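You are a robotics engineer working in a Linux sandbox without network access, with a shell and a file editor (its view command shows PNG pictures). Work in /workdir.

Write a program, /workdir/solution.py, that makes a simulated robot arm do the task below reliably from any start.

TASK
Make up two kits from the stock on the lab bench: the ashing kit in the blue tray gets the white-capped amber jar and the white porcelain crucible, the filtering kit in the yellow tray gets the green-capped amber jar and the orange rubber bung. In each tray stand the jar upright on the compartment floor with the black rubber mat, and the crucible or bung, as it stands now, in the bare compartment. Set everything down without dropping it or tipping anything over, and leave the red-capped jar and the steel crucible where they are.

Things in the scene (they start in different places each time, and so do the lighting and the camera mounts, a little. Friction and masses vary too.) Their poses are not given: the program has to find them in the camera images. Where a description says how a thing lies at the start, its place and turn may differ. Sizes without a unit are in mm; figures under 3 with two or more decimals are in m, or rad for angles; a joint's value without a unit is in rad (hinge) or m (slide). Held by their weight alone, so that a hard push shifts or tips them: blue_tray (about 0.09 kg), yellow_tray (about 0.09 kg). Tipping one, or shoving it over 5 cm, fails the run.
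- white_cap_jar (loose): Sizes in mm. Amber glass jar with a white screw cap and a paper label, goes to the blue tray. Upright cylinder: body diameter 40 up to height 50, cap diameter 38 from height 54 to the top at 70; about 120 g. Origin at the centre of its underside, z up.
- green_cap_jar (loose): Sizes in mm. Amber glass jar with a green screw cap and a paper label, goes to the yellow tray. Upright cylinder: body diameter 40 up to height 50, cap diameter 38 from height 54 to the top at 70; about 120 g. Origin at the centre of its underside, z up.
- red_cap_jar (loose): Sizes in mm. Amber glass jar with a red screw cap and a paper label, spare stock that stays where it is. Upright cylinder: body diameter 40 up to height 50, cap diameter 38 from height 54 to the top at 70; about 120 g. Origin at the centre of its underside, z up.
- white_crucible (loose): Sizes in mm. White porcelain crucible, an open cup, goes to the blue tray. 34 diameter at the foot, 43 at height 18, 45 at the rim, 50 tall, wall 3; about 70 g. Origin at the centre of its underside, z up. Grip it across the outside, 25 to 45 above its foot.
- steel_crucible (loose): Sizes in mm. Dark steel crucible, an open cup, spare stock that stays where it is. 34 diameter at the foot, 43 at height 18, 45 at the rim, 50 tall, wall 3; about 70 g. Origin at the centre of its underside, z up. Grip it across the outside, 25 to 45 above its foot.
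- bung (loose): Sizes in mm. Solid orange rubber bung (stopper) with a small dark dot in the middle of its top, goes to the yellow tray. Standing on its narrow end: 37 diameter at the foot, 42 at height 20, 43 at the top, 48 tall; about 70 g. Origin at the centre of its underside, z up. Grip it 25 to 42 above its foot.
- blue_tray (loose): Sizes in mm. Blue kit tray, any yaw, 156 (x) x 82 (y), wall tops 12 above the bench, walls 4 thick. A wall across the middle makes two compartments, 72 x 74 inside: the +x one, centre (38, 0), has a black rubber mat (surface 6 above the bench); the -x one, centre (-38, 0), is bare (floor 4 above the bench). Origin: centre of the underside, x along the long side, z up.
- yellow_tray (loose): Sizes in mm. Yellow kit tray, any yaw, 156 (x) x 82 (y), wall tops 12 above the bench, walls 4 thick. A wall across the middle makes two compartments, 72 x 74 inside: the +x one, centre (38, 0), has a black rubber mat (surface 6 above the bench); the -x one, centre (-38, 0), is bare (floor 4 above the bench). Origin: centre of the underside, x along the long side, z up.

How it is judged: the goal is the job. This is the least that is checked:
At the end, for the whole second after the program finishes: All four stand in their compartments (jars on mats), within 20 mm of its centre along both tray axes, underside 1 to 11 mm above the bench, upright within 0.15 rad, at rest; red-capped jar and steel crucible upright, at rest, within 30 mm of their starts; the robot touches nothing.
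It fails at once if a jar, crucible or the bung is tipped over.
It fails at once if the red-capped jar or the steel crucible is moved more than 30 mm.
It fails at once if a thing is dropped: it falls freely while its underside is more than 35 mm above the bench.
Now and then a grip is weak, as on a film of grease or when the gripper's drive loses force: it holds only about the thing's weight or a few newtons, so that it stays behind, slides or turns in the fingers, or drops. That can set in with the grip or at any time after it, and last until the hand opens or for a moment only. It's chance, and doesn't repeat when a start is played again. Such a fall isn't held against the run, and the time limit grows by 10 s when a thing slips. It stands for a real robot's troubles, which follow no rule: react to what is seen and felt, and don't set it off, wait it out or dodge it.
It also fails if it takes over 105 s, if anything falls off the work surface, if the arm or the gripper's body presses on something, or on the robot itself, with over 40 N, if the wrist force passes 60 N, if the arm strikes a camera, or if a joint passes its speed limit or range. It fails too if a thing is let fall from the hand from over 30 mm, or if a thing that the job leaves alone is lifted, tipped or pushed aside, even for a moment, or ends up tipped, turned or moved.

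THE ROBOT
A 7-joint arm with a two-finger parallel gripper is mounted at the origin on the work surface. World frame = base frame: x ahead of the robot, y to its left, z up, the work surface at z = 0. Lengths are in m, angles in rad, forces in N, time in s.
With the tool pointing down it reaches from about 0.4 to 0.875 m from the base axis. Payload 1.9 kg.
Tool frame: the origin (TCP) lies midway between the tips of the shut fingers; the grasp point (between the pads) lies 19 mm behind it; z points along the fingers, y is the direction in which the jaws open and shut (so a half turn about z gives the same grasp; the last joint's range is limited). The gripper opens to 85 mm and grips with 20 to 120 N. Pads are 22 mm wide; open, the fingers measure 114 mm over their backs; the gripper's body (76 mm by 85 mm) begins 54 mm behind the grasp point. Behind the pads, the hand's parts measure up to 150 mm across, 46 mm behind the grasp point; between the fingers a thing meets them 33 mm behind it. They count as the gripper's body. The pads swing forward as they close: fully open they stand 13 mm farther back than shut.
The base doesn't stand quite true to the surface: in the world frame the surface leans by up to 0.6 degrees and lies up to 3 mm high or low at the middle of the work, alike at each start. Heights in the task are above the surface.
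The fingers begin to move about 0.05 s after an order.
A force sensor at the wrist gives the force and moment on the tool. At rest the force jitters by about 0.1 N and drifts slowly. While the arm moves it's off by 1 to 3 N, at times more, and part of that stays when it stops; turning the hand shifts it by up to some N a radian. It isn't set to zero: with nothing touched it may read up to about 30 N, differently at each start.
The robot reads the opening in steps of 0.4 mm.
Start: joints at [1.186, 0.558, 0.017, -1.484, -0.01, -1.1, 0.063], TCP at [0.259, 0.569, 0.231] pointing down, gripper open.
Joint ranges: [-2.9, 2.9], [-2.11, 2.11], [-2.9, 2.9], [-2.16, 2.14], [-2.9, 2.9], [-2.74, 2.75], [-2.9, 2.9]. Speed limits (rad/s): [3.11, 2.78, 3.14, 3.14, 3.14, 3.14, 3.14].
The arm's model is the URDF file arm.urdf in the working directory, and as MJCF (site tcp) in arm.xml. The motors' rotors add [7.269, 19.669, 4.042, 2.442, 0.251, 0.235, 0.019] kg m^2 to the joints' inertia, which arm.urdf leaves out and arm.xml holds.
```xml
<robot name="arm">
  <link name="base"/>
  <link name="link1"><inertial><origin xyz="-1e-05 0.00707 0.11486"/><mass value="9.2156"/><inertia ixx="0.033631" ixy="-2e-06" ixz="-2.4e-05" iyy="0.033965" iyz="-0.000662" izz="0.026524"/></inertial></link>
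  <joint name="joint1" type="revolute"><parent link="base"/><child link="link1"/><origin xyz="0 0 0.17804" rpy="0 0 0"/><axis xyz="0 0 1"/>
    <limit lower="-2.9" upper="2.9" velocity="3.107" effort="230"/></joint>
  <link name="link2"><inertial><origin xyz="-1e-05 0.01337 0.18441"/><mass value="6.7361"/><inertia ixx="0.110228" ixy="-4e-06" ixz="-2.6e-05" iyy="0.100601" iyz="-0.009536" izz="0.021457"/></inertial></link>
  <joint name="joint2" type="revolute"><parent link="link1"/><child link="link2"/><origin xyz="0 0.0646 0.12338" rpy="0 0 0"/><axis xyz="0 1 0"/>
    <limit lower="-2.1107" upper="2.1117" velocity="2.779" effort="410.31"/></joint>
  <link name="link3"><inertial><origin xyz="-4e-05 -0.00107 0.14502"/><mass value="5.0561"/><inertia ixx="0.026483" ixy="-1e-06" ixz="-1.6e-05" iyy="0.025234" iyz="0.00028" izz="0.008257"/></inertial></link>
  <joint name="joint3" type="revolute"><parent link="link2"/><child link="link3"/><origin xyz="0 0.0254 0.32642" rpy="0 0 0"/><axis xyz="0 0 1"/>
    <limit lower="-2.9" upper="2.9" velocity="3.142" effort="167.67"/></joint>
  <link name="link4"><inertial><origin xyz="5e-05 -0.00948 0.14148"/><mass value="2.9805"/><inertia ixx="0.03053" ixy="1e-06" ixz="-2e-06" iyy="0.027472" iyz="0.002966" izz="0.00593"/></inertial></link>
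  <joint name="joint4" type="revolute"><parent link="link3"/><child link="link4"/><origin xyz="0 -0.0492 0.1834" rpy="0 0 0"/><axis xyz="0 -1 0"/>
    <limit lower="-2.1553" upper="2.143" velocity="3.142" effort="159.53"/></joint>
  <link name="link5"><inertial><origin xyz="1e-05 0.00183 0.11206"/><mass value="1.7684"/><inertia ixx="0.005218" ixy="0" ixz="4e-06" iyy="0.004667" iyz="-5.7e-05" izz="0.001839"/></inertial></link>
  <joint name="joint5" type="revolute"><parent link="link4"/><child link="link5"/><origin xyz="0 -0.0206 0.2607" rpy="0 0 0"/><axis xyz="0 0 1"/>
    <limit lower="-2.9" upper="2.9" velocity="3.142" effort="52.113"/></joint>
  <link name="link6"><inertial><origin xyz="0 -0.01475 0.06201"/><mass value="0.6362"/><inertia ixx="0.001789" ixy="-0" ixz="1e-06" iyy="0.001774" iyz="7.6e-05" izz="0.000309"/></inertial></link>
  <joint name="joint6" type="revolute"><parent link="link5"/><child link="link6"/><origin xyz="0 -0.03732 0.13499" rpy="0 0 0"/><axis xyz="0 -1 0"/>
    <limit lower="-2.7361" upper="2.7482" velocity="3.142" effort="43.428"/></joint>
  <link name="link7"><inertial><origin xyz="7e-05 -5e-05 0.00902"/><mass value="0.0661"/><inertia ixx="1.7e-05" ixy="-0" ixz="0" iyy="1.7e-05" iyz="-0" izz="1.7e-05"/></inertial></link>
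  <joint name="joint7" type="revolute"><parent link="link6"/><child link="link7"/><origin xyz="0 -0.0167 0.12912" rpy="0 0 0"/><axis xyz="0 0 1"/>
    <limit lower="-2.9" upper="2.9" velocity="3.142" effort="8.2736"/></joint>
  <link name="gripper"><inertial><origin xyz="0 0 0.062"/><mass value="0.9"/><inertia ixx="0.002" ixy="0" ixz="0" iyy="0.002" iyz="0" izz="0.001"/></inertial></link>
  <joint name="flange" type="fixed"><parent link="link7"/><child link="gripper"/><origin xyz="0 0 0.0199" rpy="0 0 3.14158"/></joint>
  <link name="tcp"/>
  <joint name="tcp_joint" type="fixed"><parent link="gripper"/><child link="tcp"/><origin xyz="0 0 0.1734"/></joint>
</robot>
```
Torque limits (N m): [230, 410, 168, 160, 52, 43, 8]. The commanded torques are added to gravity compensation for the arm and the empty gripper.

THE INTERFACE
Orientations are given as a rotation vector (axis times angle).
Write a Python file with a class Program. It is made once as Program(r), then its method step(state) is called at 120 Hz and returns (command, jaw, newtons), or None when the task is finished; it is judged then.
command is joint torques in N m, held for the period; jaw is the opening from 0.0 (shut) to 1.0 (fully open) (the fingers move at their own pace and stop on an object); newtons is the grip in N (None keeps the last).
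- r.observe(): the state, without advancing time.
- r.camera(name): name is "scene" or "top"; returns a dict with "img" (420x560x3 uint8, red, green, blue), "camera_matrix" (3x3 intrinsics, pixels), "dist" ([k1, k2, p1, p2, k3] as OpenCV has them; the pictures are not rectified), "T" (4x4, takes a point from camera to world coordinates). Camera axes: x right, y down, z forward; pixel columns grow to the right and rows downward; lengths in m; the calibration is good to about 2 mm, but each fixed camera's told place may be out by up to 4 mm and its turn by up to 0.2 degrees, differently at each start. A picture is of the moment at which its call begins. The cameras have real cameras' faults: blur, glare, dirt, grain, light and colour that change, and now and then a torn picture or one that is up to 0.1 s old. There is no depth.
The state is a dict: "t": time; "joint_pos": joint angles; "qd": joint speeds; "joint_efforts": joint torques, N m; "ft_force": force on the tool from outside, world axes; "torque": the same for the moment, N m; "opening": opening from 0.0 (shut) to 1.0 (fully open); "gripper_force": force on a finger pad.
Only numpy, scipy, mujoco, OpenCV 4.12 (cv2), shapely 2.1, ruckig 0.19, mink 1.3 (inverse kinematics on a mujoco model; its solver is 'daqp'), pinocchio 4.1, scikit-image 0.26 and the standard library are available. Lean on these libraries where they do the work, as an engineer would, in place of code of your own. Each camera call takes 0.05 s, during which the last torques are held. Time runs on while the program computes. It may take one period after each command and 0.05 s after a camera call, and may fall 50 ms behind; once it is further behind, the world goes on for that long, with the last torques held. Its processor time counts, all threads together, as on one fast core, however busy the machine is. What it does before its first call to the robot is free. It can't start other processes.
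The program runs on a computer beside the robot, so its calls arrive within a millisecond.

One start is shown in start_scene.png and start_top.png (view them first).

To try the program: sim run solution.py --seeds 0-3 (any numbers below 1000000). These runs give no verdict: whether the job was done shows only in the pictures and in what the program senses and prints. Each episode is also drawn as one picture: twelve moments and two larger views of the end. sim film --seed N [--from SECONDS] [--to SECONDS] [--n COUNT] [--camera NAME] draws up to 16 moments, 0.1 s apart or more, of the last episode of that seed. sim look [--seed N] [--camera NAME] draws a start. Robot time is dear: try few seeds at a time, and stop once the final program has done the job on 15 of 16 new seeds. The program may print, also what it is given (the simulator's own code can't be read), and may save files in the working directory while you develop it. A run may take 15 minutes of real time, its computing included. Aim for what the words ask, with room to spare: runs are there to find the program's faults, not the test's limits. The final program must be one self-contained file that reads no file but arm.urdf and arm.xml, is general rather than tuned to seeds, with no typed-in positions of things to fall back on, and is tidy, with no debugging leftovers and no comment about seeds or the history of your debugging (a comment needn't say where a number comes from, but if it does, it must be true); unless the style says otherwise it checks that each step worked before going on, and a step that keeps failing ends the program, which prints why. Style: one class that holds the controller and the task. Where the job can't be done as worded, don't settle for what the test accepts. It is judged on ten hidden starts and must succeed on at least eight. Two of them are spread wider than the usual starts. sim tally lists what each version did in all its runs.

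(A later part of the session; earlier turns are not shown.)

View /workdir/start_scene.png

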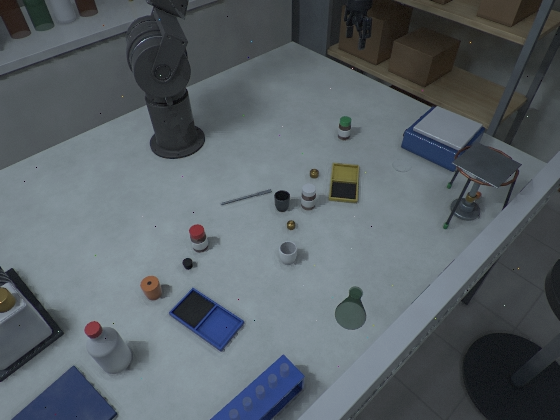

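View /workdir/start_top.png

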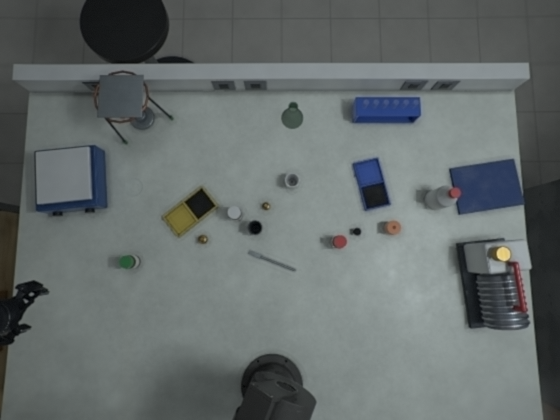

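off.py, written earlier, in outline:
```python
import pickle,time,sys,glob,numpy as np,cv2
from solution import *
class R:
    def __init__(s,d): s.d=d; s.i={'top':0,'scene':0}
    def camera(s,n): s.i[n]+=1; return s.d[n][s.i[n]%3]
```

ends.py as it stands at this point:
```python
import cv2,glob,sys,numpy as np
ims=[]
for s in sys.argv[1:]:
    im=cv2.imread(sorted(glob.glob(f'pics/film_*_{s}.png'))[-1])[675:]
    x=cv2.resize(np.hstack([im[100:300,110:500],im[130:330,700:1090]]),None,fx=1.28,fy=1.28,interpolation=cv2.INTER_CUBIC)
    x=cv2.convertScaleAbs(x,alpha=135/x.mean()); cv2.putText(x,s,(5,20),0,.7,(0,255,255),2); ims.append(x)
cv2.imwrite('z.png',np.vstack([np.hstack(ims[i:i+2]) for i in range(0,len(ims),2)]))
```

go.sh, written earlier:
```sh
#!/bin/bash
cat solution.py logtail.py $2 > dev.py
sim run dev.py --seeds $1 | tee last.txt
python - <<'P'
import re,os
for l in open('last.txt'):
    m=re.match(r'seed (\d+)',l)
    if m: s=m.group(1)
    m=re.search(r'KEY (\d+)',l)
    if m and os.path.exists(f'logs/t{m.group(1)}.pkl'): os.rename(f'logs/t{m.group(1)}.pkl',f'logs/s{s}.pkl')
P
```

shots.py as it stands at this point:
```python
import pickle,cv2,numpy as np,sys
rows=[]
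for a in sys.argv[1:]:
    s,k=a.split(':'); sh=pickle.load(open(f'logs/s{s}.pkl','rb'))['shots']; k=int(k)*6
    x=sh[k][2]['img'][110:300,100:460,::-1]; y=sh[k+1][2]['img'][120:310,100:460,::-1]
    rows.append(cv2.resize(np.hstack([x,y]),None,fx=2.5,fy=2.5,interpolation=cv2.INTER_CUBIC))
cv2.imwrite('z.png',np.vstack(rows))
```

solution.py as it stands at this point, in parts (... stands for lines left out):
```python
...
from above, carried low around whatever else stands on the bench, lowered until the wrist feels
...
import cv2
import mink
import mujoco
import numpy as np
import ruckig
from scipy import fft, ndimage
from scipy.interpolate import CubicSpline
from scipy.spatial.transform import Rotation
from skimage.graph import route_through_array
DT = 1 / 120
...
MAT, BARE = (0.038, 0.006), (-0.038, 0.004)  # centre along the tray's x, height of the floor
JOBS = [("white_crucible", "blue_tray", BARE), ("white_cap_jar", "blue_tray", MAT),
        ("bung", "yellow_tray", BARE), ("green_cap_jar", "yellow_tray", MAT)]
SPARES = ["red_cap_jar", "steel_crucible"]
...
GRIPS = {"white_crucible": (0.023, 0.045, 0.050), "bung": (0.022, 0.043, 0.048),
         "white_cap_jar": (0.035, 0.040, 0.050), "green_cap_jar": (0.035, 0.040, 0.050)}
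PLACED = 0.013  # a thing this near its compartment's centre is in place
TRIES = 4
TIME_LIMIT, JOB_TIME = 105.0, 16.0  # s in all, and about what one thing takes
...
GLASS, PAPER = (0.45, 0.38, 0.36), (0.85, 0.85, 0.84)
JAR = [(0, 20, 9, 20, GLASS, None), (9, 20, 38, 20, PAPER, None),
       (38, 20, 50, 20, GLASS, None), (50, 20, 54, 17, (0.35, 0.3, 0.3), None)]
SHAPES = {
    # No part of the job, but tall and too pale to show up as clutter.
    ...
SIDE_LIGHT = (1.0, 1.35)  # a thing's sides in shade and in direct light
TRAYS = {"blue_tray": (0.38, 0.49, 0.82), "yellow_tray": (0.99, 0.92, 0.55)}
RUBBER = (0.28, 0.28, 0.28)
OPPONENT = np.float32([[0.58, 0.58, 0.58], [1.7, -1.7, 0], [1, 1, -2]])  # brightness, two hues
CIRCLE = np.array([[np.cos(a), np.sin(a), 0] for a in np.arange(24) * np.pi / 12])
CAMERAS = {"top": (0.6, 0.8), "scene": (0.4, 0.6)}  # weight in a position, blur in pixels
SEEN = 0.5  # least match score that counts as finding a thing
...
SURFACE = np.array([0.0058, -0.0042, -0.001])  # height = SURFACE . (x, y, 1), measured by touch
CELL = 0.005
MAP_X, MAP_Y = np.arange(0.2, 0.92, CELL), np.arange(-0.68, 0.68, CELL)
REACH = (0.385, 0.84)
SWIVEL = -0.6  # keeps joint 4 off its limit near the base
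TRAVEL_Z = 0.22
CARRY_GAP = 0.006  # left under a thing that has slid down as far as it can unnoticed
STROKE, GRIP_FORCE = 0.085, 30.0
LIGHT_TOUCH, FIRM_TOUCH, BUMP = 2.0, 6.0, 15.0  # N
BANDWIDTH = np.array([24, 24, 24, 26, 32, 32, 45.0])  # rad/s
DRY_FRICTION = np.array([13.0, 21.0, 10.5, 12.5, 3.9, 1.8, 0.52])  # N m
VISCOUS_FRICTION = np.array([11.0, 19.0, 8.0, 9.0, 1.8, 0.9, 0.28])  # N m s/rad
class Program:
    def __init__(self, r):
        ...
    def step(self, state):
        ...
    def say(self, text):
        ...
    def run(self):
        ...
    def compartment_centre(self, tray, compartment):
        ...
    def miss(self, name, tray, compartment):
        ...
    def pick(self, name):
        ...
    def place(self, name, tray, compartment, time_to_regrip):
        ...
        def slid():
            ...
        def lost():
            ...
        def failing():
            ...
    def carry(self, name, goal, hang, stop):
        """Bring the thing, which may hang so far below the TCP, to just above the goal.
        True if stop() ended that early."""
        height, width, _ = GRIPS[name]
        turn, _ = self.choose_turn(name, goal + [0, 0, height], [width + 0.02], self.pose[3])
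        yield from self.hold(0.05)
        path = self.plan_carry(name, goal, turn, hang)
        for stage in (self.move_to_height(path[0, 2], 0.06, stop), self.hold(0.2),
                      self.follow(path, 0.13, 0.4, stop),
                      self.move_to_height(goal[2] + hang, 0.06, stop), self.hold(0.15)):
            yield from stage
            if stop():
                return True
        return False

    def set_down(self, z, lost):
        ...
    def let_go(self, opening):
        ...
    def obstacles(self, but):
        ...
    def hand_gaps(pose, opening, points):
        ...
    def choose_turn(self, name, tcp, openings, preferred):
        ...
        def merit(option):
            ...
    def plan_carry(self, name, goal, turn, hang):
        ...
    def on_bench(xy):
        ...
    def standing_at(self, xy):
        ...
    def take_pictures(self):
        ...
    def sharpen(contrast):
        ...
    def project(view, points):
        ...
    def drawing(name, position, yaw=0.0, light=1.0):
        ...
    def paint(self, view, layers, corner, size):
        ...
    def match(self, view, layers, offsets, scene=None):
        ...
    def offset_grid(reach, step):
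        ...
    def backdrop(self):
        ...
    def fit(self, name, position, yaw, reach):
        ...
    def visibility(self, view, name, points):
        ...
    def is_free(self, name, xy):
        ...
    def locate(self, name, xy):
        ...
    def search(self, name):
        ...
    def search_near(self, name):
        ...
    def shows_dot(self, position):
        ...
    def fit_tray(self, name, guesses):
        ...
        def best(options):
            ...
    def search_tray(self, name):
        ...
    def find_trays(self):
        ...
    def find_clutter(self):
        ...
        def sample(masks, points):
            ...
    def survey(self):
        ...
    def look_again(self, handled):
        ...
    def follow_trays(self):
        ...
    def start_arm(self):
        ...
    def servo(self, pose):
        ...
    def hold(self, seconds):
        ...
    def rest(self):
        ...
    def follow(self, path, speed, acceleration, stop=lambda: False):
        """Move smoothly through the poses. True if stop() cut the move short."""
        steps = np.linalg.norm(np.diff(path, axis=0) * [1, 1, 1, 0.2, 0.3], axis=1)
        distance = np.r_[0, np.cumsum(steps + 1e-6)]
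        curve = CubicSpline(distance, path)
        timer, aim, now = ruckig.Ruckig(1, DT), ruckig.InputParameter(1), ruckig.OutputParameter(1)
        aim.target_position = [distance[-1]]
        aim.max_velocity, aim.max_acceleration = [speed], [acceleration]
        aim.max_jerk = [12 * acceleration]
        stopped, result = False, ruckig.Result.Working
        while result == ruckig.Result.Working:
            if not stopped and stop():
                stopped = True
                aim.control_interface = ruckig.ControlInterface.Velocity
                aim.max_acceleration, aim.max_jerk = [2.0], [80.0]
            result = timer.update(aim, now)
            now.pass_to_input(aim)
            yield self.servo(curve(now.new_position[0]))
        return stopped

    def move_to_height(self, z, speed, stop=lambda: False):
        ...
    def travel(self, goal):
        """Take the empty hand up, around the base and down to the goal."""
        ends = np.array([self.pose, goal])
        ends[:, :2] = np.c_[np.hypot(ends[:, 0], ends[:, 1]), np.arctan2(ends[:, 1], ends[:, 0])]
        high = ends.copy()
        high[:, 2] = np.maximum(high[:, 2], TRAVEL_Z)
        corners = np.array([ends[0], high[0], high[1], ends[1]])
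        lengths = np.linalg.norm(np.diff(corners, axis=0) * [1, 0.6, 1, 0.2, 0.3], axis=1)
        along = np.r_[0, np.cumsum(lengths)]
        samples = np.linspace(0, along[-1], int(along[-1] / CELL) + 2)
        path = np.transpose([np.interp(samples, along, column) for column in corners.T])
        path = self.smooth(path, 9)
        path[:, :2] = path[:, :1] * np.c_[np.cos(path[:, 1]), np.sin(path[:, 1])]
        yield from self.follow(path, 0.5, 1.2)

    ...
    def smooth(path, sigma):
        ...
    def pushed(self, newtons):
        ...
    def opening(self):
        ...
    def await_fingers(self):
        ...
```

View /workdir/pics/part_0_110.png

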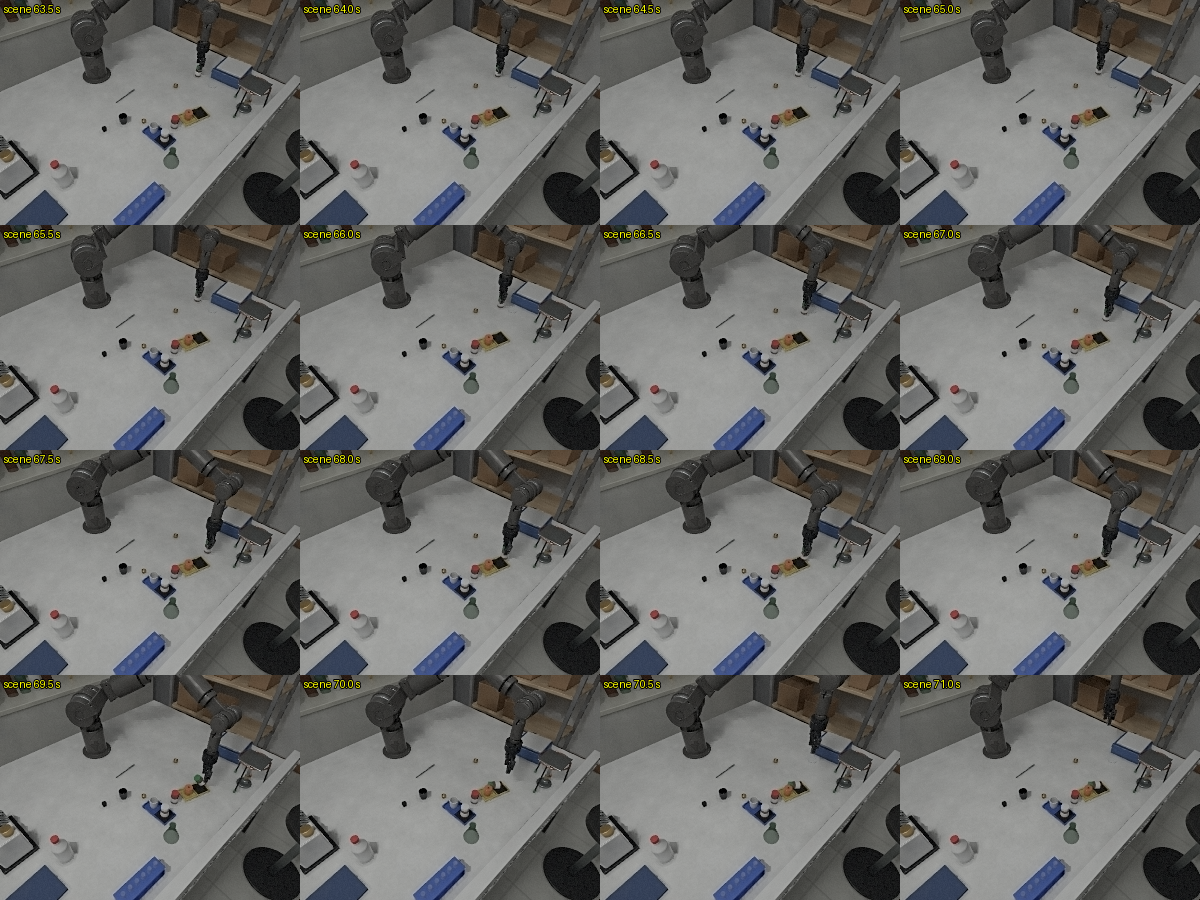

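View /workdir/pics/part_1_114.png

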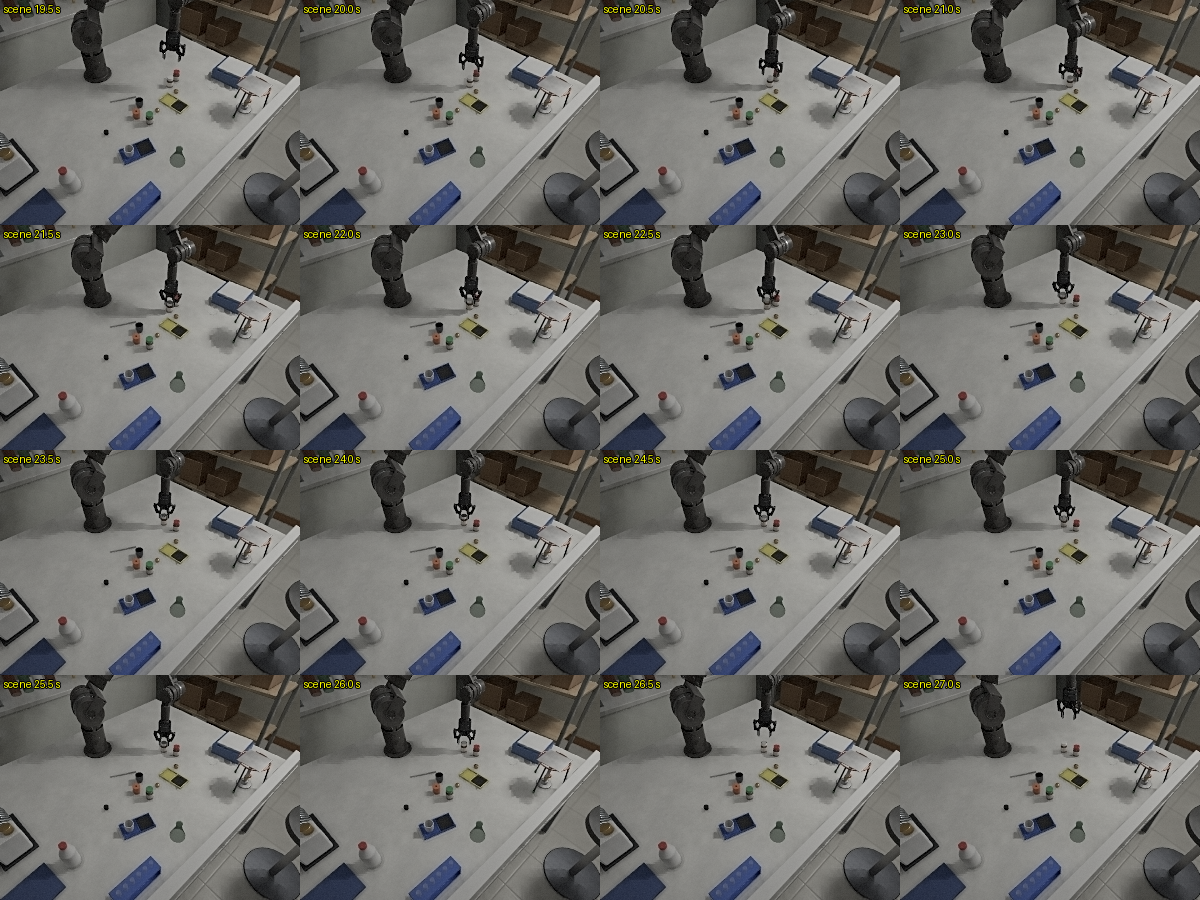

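```bash
cd /workdir; python - <<'E'
s=open('solution.py').read()
a="""            yield from stage
            if stop():
"""
assert a in s
s=s.replace(a,"            if (yield from stage) or stop():\n")
open('solution.py','w').write(s)
E
cat > spd.py <<'E'
from off import *
import itertools
lim=np.array([3.11,2.78,3.14,3.14,3.14,3.14,3.14]); res=[]
for r,th,turn in itertools.product((.37,.385,.4,.45,.6,.8),(.95,.6,-.9),(-1.75,0,1.75)):
    p=load(1); mx=np.zeros(7); qm=np.zeros(7); err=0
    xy=[r*np.cos(th),r*np.sin(th)]
    for g in (p.hold(.1),p.travel([*xy,.09,turn,SWIVEL]),p.move_to_height(.022,.09),p.move_to_height(.092,.2),p.travel(p.home)):
        for _ in g:
            mx=np.maximum(mx,abs(p.qd)/lim); qm=np.maximum(qm,abs(p.q)); err=max(err,np.linalg.norm(p.ik.get_transform_frame_to_world('tcp','site').translation()-p.pose[:3]))
    res.append((r,th,turn,mx.max(),mx.argmax()+1,qm[3],qm[6],err*1000))
res=np.array(res)
for r in np.unique(res[:,0]): x=res[res[:,0]==r]; print(x[x[:,3].argmax()],x[:,5:].max(0))
E
OMP_NUM_THREADS=1 python spd.py & ./go.sh 110,114 || true; wait
cat > dips.py <<'E'
import pickle,numpy as np,sys
np.set_printoptions(precision=1,suppress=True,linewidth=220)
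for s in sys.argv[1:]:
    L=pickle.load(open(f'logs/s{s}.pkl','rb'))['log']
    g=(L[:,25]==0); e=np.flatnonzero(np.diff(g.astype(int)))
    for a,b in zip(e[::2],e[1::2]):
        M=L[a+55:b]; k=M[:,24].argmin(); print(s,'%.1f'%L[a,0],'open %.1f %.1f'%(M[:,23].min()*85,M[:,23].max()*85),'gf %.1f %.1f'%(M[:,24].min(),M[:,24].max()))
        if M[k,24]<28: k=np.flatnonzero(M[:,24]<28)[0]; print('   t',M[k,0],M[max(k-6,0):k+60:3,24])
E
python dips.py 110 114 20 21 22
```

```text
[0.37  0.95  1.75  0.67  7.    2.125 2.601 0.673] [2.125 2.601 0.673]
[0.385 0.95  1.75  0.688 7.    2.094 2.564 0.034] [2.094 2.564 0.038]
[0.4   0.95  1.75  0.706 7.    2.058 2.531 0.033] [2.058 2.531 0.037]
[0.45  0.95  1.75  0.759 7.    1.935 2.436 0.028] [1.935 2.436 0.033]
[0.6   0.95  1.75  0.819 7.    1.532 2.231 0.018] [1.532 2.231 0.025]
[0.8   0.95  1.75  0.725 7.    1.486 1.985 0.016] [1.486 1.985 0.032]
seed 110: ran (66.98 s, 3.92 s of it while the program computed)
  peaks (forces smoothed over 0.04 s; joint_speed as a share of its limit): {'wrist_N': 16.26, 'joint_speed': 0.34}
  printed:
    KEY 64508445
     19.5 s  white_crucible stands 1 mm from its place
     35.6 s  white_cap_jar stands 1 mm from its place
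     53.0 s  bung stands 1 mm from its place
     65.3 s  green_cap_jar stands 1 mm from its place
     65.3 s  both kits are made up
seed 114: ran (63.73 s, 3.64 s of it while the program computed)
  peaks (forces smoothed over 0.04 s; joint_speed as a share of its limit): {'wrist_N': 23.5, 'joint_speed': 0.63}
  printed:
    KEY 14589686
     17.4 s  white_crucible stands 1 mm from its place
     35.5 s  white_cap_jar stands 2 mm from its place
     50.3 s  bung stands 3 mm from its place
     62.0 s  green_cap_jar stands 1 mm from its place
     62.0 s  both kits are made up
seed 110 drawn, picture: /workdir/pics/film_49_110.png
seed 114 drawn, picture: /workdir/pics/film_49_114.png
2 run
110 6.2 open 42.8 43.1 gf 29.2 31.1
110 23.1 open 38.5 38.5 gf 29.1 30.8
110 40.1 open 41.3 41.3 gf 29.7 31.0
110 55.8 open 38.1 38.5 gf 29.8 30.9
114 6.8 open 43.8 43.8 gf 27.8 31.2
   t 7.325 [28.1 28.1 27.9 29.9 30.7 30.6 30.6 30.6 30.6 30.6 30.6 30.6 30.6 30.6 30.6 30.6 30.6 30.6 30.6 30.6 30.6 30.6]
114 20.6 open 38.5 38.5 gf 29.3 30.9
114 39.2 open 41.7 41.7 gf 28.5 31.0
114 54.0 open 38.5 38.5 gf 29.1 31.0
20 5.9 open 1.4 46.7 gf 0.0 30.7
   t 6.4917 [28.2 28.2 28.  30.7 30.6 30.6 30.6 30.6 30.6 30.6 30.6 30.6 30.6 30.6 30.6 30.6 30.6 30.6 30.6 30.6 30.6 30.6]
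20 15.1 open 43.5 43.5 gf 27.7 31.0
   t 15.5667 [27.9 27.9 27.9 27.9 28.  30.6 30.6 30.6 30.6 30.6 30.6 30.6 30.6 30.6 30.6 30.6 30.6 30.6 30.6 30.6]
20 32.9 open 37.1 41.3 gf 0.0 35.1
   t 34.9917 [30.4 30.4 16.4  0.   0.  28.9 32.6 32.6 32.6 32.6 32.6 32.6 32.6 32.6 32.6 32.6 32.6 32.6 32.6 32.6 32.6 32.6]
20 45.1 open 38.1 38.5 gf 29.7 31.1
20 61.7 open 1.1 44.5 gf 0.0 30.4
   t 63.7667 [30.4 30.4 11.1  0.   0.   0.   0.   0.   0.   0.   0.   0.   0.   0.   0.   0.   0.   0.   0. ]
21 6.8 open 0.7 45.6 gf 0.0 30.5
   t 9.075 [30.5 30.5  7.6  0.   0.   0.   0.   0.   0.   0.   0.   0.   0.   0.   0.   0.   0.   0.   0. ]
21 15.5 open 43.1 43.1 gf 28.8 31.1
21 30.0 open 37.1 41.3 gf 0.0 34.3
   t 32.0917 [30.4 30.4 17.   0.   0.  33.  31.3 31.3 31.3 31.3 31.3 31.3 31.3 31.3 31.3 31.3 31.3 31.3 31.3 31.3 31.3 31.3]
21 41.0 open 38.5 38.5 gf 28.8 31.0
21 54.7 open 0.4 44.5 gf 0.0 30.8
   t 56.7667 [30.5 30.5 10.6  0.   0.   0.   0.   0.   0.   0.   0.   0.   0.   0.   0.   0.   0.   0.   0. ]
22 6.3 open 1.1 46.3 gf 0.0 35.0
   t 6.9167 [34.4 34.4 27.8 24.1 22.7 22.2 22.  21.9 21.9 21.8 21.8 21.8 21.8 21.8 21.8 21.8 21.8 21.8 21.8 21.8 21.8 21.8]
22 16.9 open 42.8 42.8 gf 29.8 31.1
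22 29.8 open 37.1 41.3 gf 0.0 34.1
   t 31.9667 [30.4 30.4 16.4  0.   0.  30.5 32.3 32.3 32.3 32.3 32.3 32.3 32.3 32.3 32.3 32.3 32.3 32.3 32.3 32.3 32.3 32.3]
22 46.8 open 0.7 44.5 gf 0.0 30.5
   t 48.7917 [30.5 30.5 11.1  0.   0.   0.   0.   0.   0.   0.4  0.9  1.5  2.1  2.   1.5  0.8  0.1  4.4 14.8]
22 56.3 open 41.3 41.3 gf 29.3 31.1
22 69.8 open 36.3 41.3 gf 0.0 32.5
   t 72.15 [30.3 30.3 16.6  0.   0.   0.   0.  16.7 31.1 31.1 31.1 31.2 31.1 31.2 31.1 31.1 31.2 31.2 31.2 31.2 31.2 31.2]
```

```bash
cd /workdir; sed -i 's/np.diff(path, axis=0) \* \[1, 1, 1, 0.2, 0.3\]/np.diff(path, axis=0) * [1, 1, 1, 0.28, 0.3]/; s/\[1, 0.6, 1, 0.2, 0.3\]/[1, 0.6, 1, 0.28, 0.3]/' solution.py; OMP_NUM_THREADS=1 python spd.py; sim run solution.py --seeds 200-207 | tee r3.txt | grep -v drawn; sim tally | tail -1; python ends.py 200 201 202 203 204 205 206 207
```

View /workdir/z.png

```text
[0.37  0.95  1.75  0.581 7.    2.125 2.601 0.673] [2.125 2.601 0.673]
[0.385 0.95  1.75  0.588 7.    2.094 2.564 0.034] [2.094 2.564 0.038]
[0.4   0.95  1.75  0.596 7.    2.058 2.531 0.032] [2.058 2.531 0.037]
[0.45  0.95  1.75  0.619 7.    1.935 2.436 0.027] [1.935 2.436 0.033]
[0.6   0.95  1.75  0.636 7.    1.532 2.231 0.018] [1.532 2.231 0.025]
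[0.8   0.95  1.75  0.58  7.    1.486 1.985 0.011] [1.486 1.985 0.032]
seed 200: ran (60.93 s, 3.73 s of it while the program computed)
  peaks (forces smoothed over 0.04 s; joint_speed as a share of its limit): {'wrist_N': 21.55, 'joint_speed': 0.32}
  printed:
     16.9 s  white_crucible stands 1 mm from its place
     31.9 s  white_cap_jar stands 1 mm from its place
     45.1 s  bung stands 2 mm from its place
     59.2 s  green_cap_jar stands 3 mm from its place
     59.2 s  both kits are made up
seed 201: ran (71.32 s, 3.72 s of it while the program computed)
  peaks (forces smoothed over 0.04 s; joint_speed as a share of its limit): {'wrist_N': 20.69, 'joint_speed': 0.3}
  printed:
     18.1 s  white_crucible stands 2 mm from its place
     37.9 s  white_cap_jar stands 4 mm from its place
     53.7 s  bung stands 3 mm from its place
     69.5 s  green_cap_jar stands 1 mm from its place
     69.5 s  both kits are made up
seed 202: ran (61.1 s, 3.74 s of it while the program computed)
  peaks (forces smoothed over 0.04 s; joint_speed as a share of its limit): {'wrist_N': 20.5, 'joint_speed': 0.4}
  printed:
     20.4 s  white_crucible stands 2 mm from its place
     32.8 s  white_cap_jar stands 1 mm from its place
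     40.0 s  the grip on bung is giving way
     47.5 s  bung stands 2 mm from its place
     59.4 s  green_cap_jar stands 1 mm from its place
     59.4 s  both kits are made up
seed 203: ran (63.45 s, 4.26 s of it while the program computed)
  peaks (forces smoothed over 0.04 s; joint_speed as a share of its limit): {'wrist_N': 19.97, 'joint_speed': 0.29}
  printed:
     15.2 s  white_crucible stands 3 mm from its place
     29.8 s  white_cap_jar stands 2 mm from its place
     46.7 s  bung stands 2 mm from its place
     61.7 s  green_cap_jar stands 2 mm from its place
     61.7 s  both kits are made up
seed 204: ran (62.21 s, 4.57 s of it while the program computed)
  peaks (forces smoothed over 0.04 s; joint_speed as a share of its limit): {'wrist_N': 20.69, 'joint_speed': 0.27}
  printed:
     18.9 s  white_crucible stands 3 mm from its place
     31.1 s  white_cap_jar stands 1 mm from its place
     46.4 s  bung stands 1 mm from its place
     60.3 s  green_cap_jar stands 2 mm from its place
     60.3 s  both kits are made up
seed 205: ran (69.83 s, 4.7 s of it while the program computed)
  peaks (forces smoothed over 0.04 s; joint_speed as a share of its limit): {'wrist_N': 18.94, 'joint_speed': 0.28}
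  printed:
     15.8 s  white_crucible stands 3 mm from its place
     29.0 s  white_cap_jar stands 1 mm from its place
     44.5 s  bung stands 2 mm from its place
     48.9 s  the grip on green_cap_jar is giving way
     52.5 s  green_cap_jar stands 529 mm from its place
     68.1 s  green_cap_jar stands 1 mm from its place
     68.1 s  both kits are made up
seed 206: ran (69.87 s, 4.61 s of it while the program computed)
  peaks (forces smoothed over 0.04 s; joint_speed as a share of its limit): {'wrist_N': 22.73, 'joint_speed': 0.31}
  printed:
      7.2 s  the grip on white_crucible is giving way
     11.7 s  white_crucible stands 282 mm from its place
     25.0 s  white_crucible stands 2 mm from its place
     42.7 s  white_cap_jar stands 1 mm from its place
     56.0 s  bung stands 3 mm from its place
     68.1 s  green_cap_jar stands 1 mm from its place
     68.1 s  both kits are made up
seed 207: ran (75.47 s, 4.87 s of it while the program computed)
  peaks (forces smoothed over 0.04 s; joint_speed as a share of its limit): {'wrist_N': 24.36, 'joint_speed': 0.33}
  printed:
      7.2 s  the grip on white_crucible is giving way
     11.5 s  white_crucible stands 279 mm from its place
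     25.0 s  white_crucible stands 3 mm from its place
     29.0 s  the grip on white_cap_jar is giving way
     33.1 s  white_cap_jar stands 230 mm from its place
     45.1 s  white_cap_jar stands 3 mm from its place
     58.3 s  bung stands 2 mm from its place
     73.7 s  green_cap_jar stands 2 mm from its place
     73.7 s  both kits are made up
8 run
version 10, solution.py as it stands: 8 runs, on seeds 200-207; peak wrist force 24 N, highest fall 0 mm, largest shift of a thing to be left alone 0 mm
```

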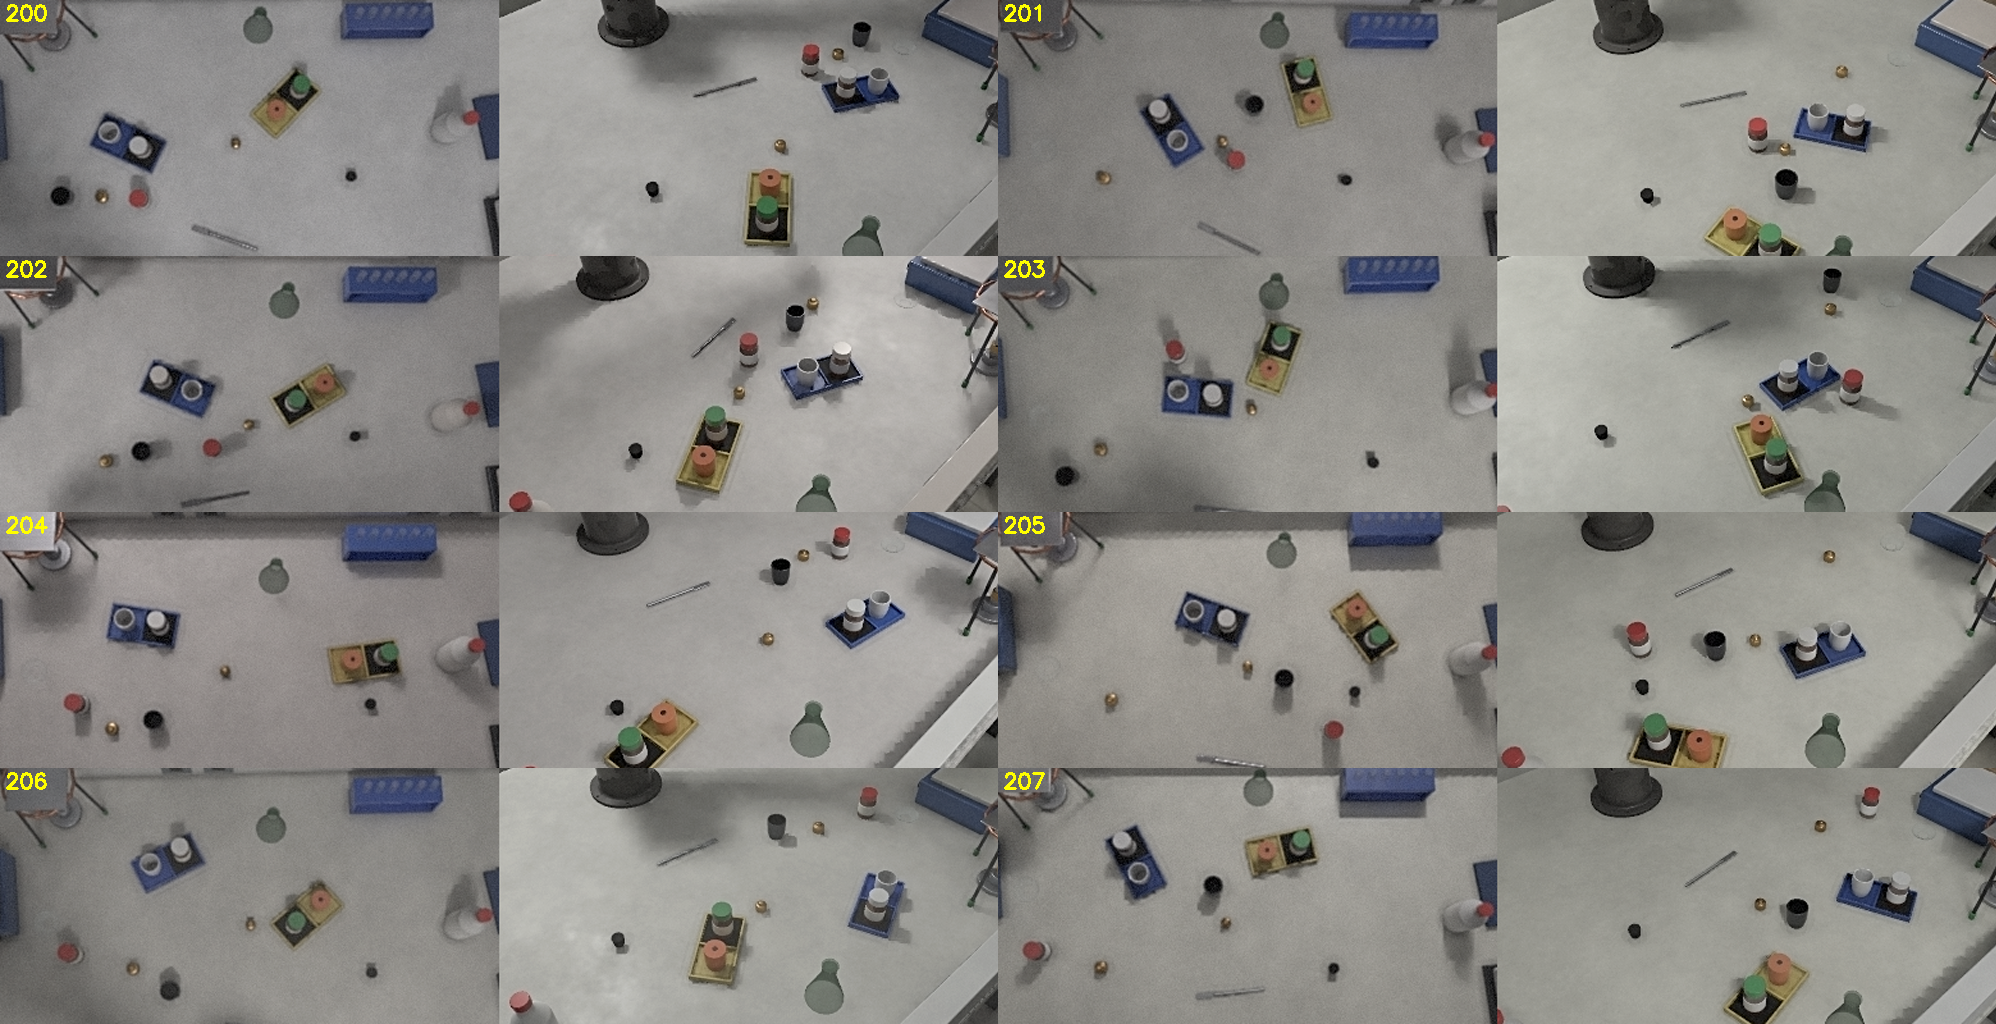

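```bash
cd /workdir; sim run solution.py --seeds 208-215 | tee r4.txt | grep -v drawn; sim tally | tail -4; python ends.py 208 209 210 211 212 213 214 215; grep -n -i "dbg\|seed\|debug" solution.py; awk 'length>100' solution.py
```

View /workdir/z.png

```text
seed 208: ran (80.69 s, 4.67 s of it while the program computed)
  peaks (forces smoothed over 0.04 s; joint_speed as a share of its limit): {'wrist_N': 17.82, 'joint_speed': 0.25}
  printed:
     15.9 s  white_crucible stands 2 mm from its place
     20.7 s  the grip on white_cap_jar is giving way
     25.0 s  white_cap_jar stands 440 mm from its place
     39.6 s  white_cap_jar stands 2 mm from its place
     53.5 s  bung stands 0 mm from its place
     59.3 s  the grip on green_cap_jar is giving way
     65.2 s  green_cap_jar stands 227 mm from its place
     78.9 s  green_cap_jar stands 1 mm from its place
     78.9 s  both kits are made up
seed 209: ran (58.72 s, 4.28 s of it while the program computed)
  peaks (forces smoothed over 0.04 s; joint_speed as a share of its limit): {'wrist_N': 16.72, 'joint_speed': 0.38}
  printed:
     17.8 s  white_crucible stands 1 mm from its place
     30.6 s  white_cap_jar stands 1 mm from its place
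     43.6 s  bung stands 1 mm from its place
     56.9 s  green_cap_jar stands 3 mm from its place
     56.9 s  both kits are made up
seed 210: ran (70.64 s, 4.28 s of it while the program computed)
  peaks (forces smoothed over 0.04 s; joint_speed as a share of its limit): {'wrist_N': 20.04, 'joint_speed': 0.3}
  printed:
      8.0 s  the grip on white_crucible is giving way
     13.2 s  white_crucible stands 146 mm from its place
     27.2 s  white_crucible stands 2 mm from its place
     42.2 s  white_cap_jar stands 3 mm from its place
     57.4 s  bung stands 3 mm from its place
     68.9 s  green_cap_jar stands 2 mm from its place
     68.9 s  both kits are made up
seed 211: ran (60.82 s, 4.08 s of it while the program computed)
  peaks (forces smoothed over 0.04 s; joint_speed as a share of its limit): {'wrist_N': 17.62, 'joint_speed': 0.27}
  printed:
     20.4 s  white_crucible stands 0 mm from its place
     31.2 s  white_cap_jar stands 0 mm from its place
     38.3 s  the grip on bung is giving way
     45.7 s  bung stands 4 mm from its place
     59.0 s  green_cap_jar stands 3 mm from its place
     59.0 s  both kits are made up
seed 212: ran (74.61 s, 4.29 s of it while the program computed)
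  peaks (forces smoothed over 0.04 s; joint_speed as a share of its limit): {'wrist_N': 17.81, 'joint_speed': 0.3}
  printed:
      8.2 s  the grip on white_crucible is giving way
     13.8 s  white_crucible stands 197 mm from its place
     28.5 s  white_crucible stands 2 mm from its place
     36.3 s  the grip on white_cap_jar is giving way
     44.4 s  white_cap_jar stands 1 mm from its place
     58.0 s  bung stands 1 mm from its place
     65.3 s  the grip on green_cap_jar is giving way
     72.9 s  green_cap_jar stands 3 mm from its place
     72.9 s  both kits are made up
seed 213: ran (60.4 s, 3.91 s of it while the program computed)
  peaks (forces smoothed over 0.04 s; joint_speed as a share of its limit): {'wrist_N': 17.33, 'joint_speed': 0.29}
  printed:
     16.1 s  white_crucible stands 2 mm from its place
     31.2 s  white_cap_jar stands 3 mm from its place
     44.9 s  bung stands 0 mm from its place
     58.6 s  green_cap_jar stands 2 mm from its place
     58.6 s  both kits are made up
seed 214: ran (62.29 s, 4.04 s of it while the program computed)
  peaks (forces smoothed over 0.04 s; joint_speed as a share of its limit): {'wrist_N': 23.35, 'joint_speed': 0.39}
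  printed:
     15.8 s  white_crucible stands 2 mm from its place
     30.5 s  white_cap_jar stands 1 mm from its place
     48.0 s  bung stands 1 mm from its place
     60.5 s  green_cap_jar stands 1 mm from its place
     60.5 s  both kits are made up
seed 215: ran (63.58 s, 3.61 s of it while the program computed)
  peaks (forces smoothed over 0.04 s; joint_speed as a share of its limit): {'wrist_N': 18.31, 'joint_speed': 0.44}
  printed:
     17.1 s  white_crucible stands 4 mm from its place
     33.2 s  white_cap_jar stands 5 mm from its place
     46.5 s  bung stands 4 mm from its place
     61.8 s  green_cap_jar stands 3 mm from its place
     61.8 s  both kits are made up
8 run
version 7, dev.py: 3 runs, on seeds 20-22; peak wrist force 24 N, highest fall 38 mm, largest shift of a thing to be left alone 7 mm
version 8, solution.py: 16 runs, on seeds 100-115; peak wrist force 24 N, highest fall 2 mm, largest shift of a thing to be left alone 0 mm
version 9, dev.py: 2 runs, on seeds 110,114; peak wrist force 24 N, highest fall 0 mm, largest shift of a thing to be left alone 0 mm
version 10, solution.py as it stands: 16 runs, on seeds 200-215; peak wrist force 24 N, highest fall 0 mm, largest shift of a thing to be left alone 0 mm
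```

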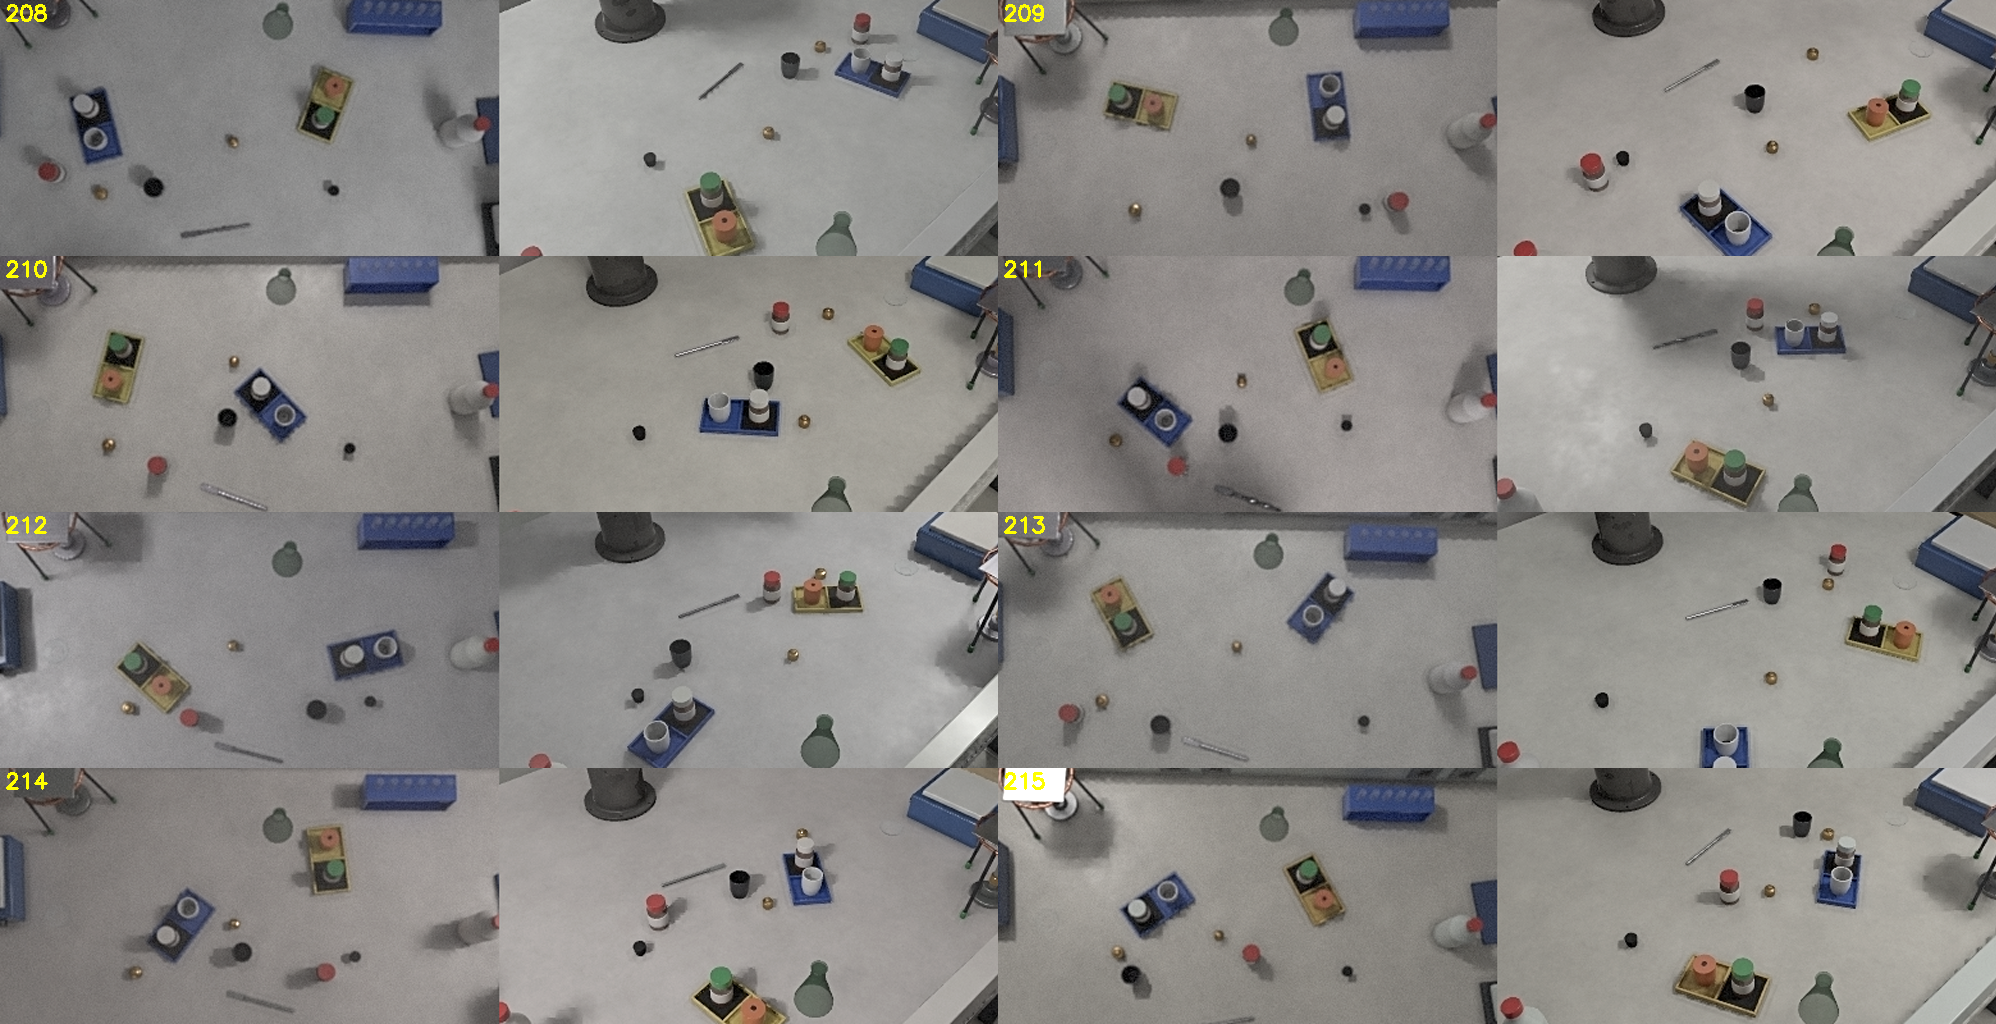

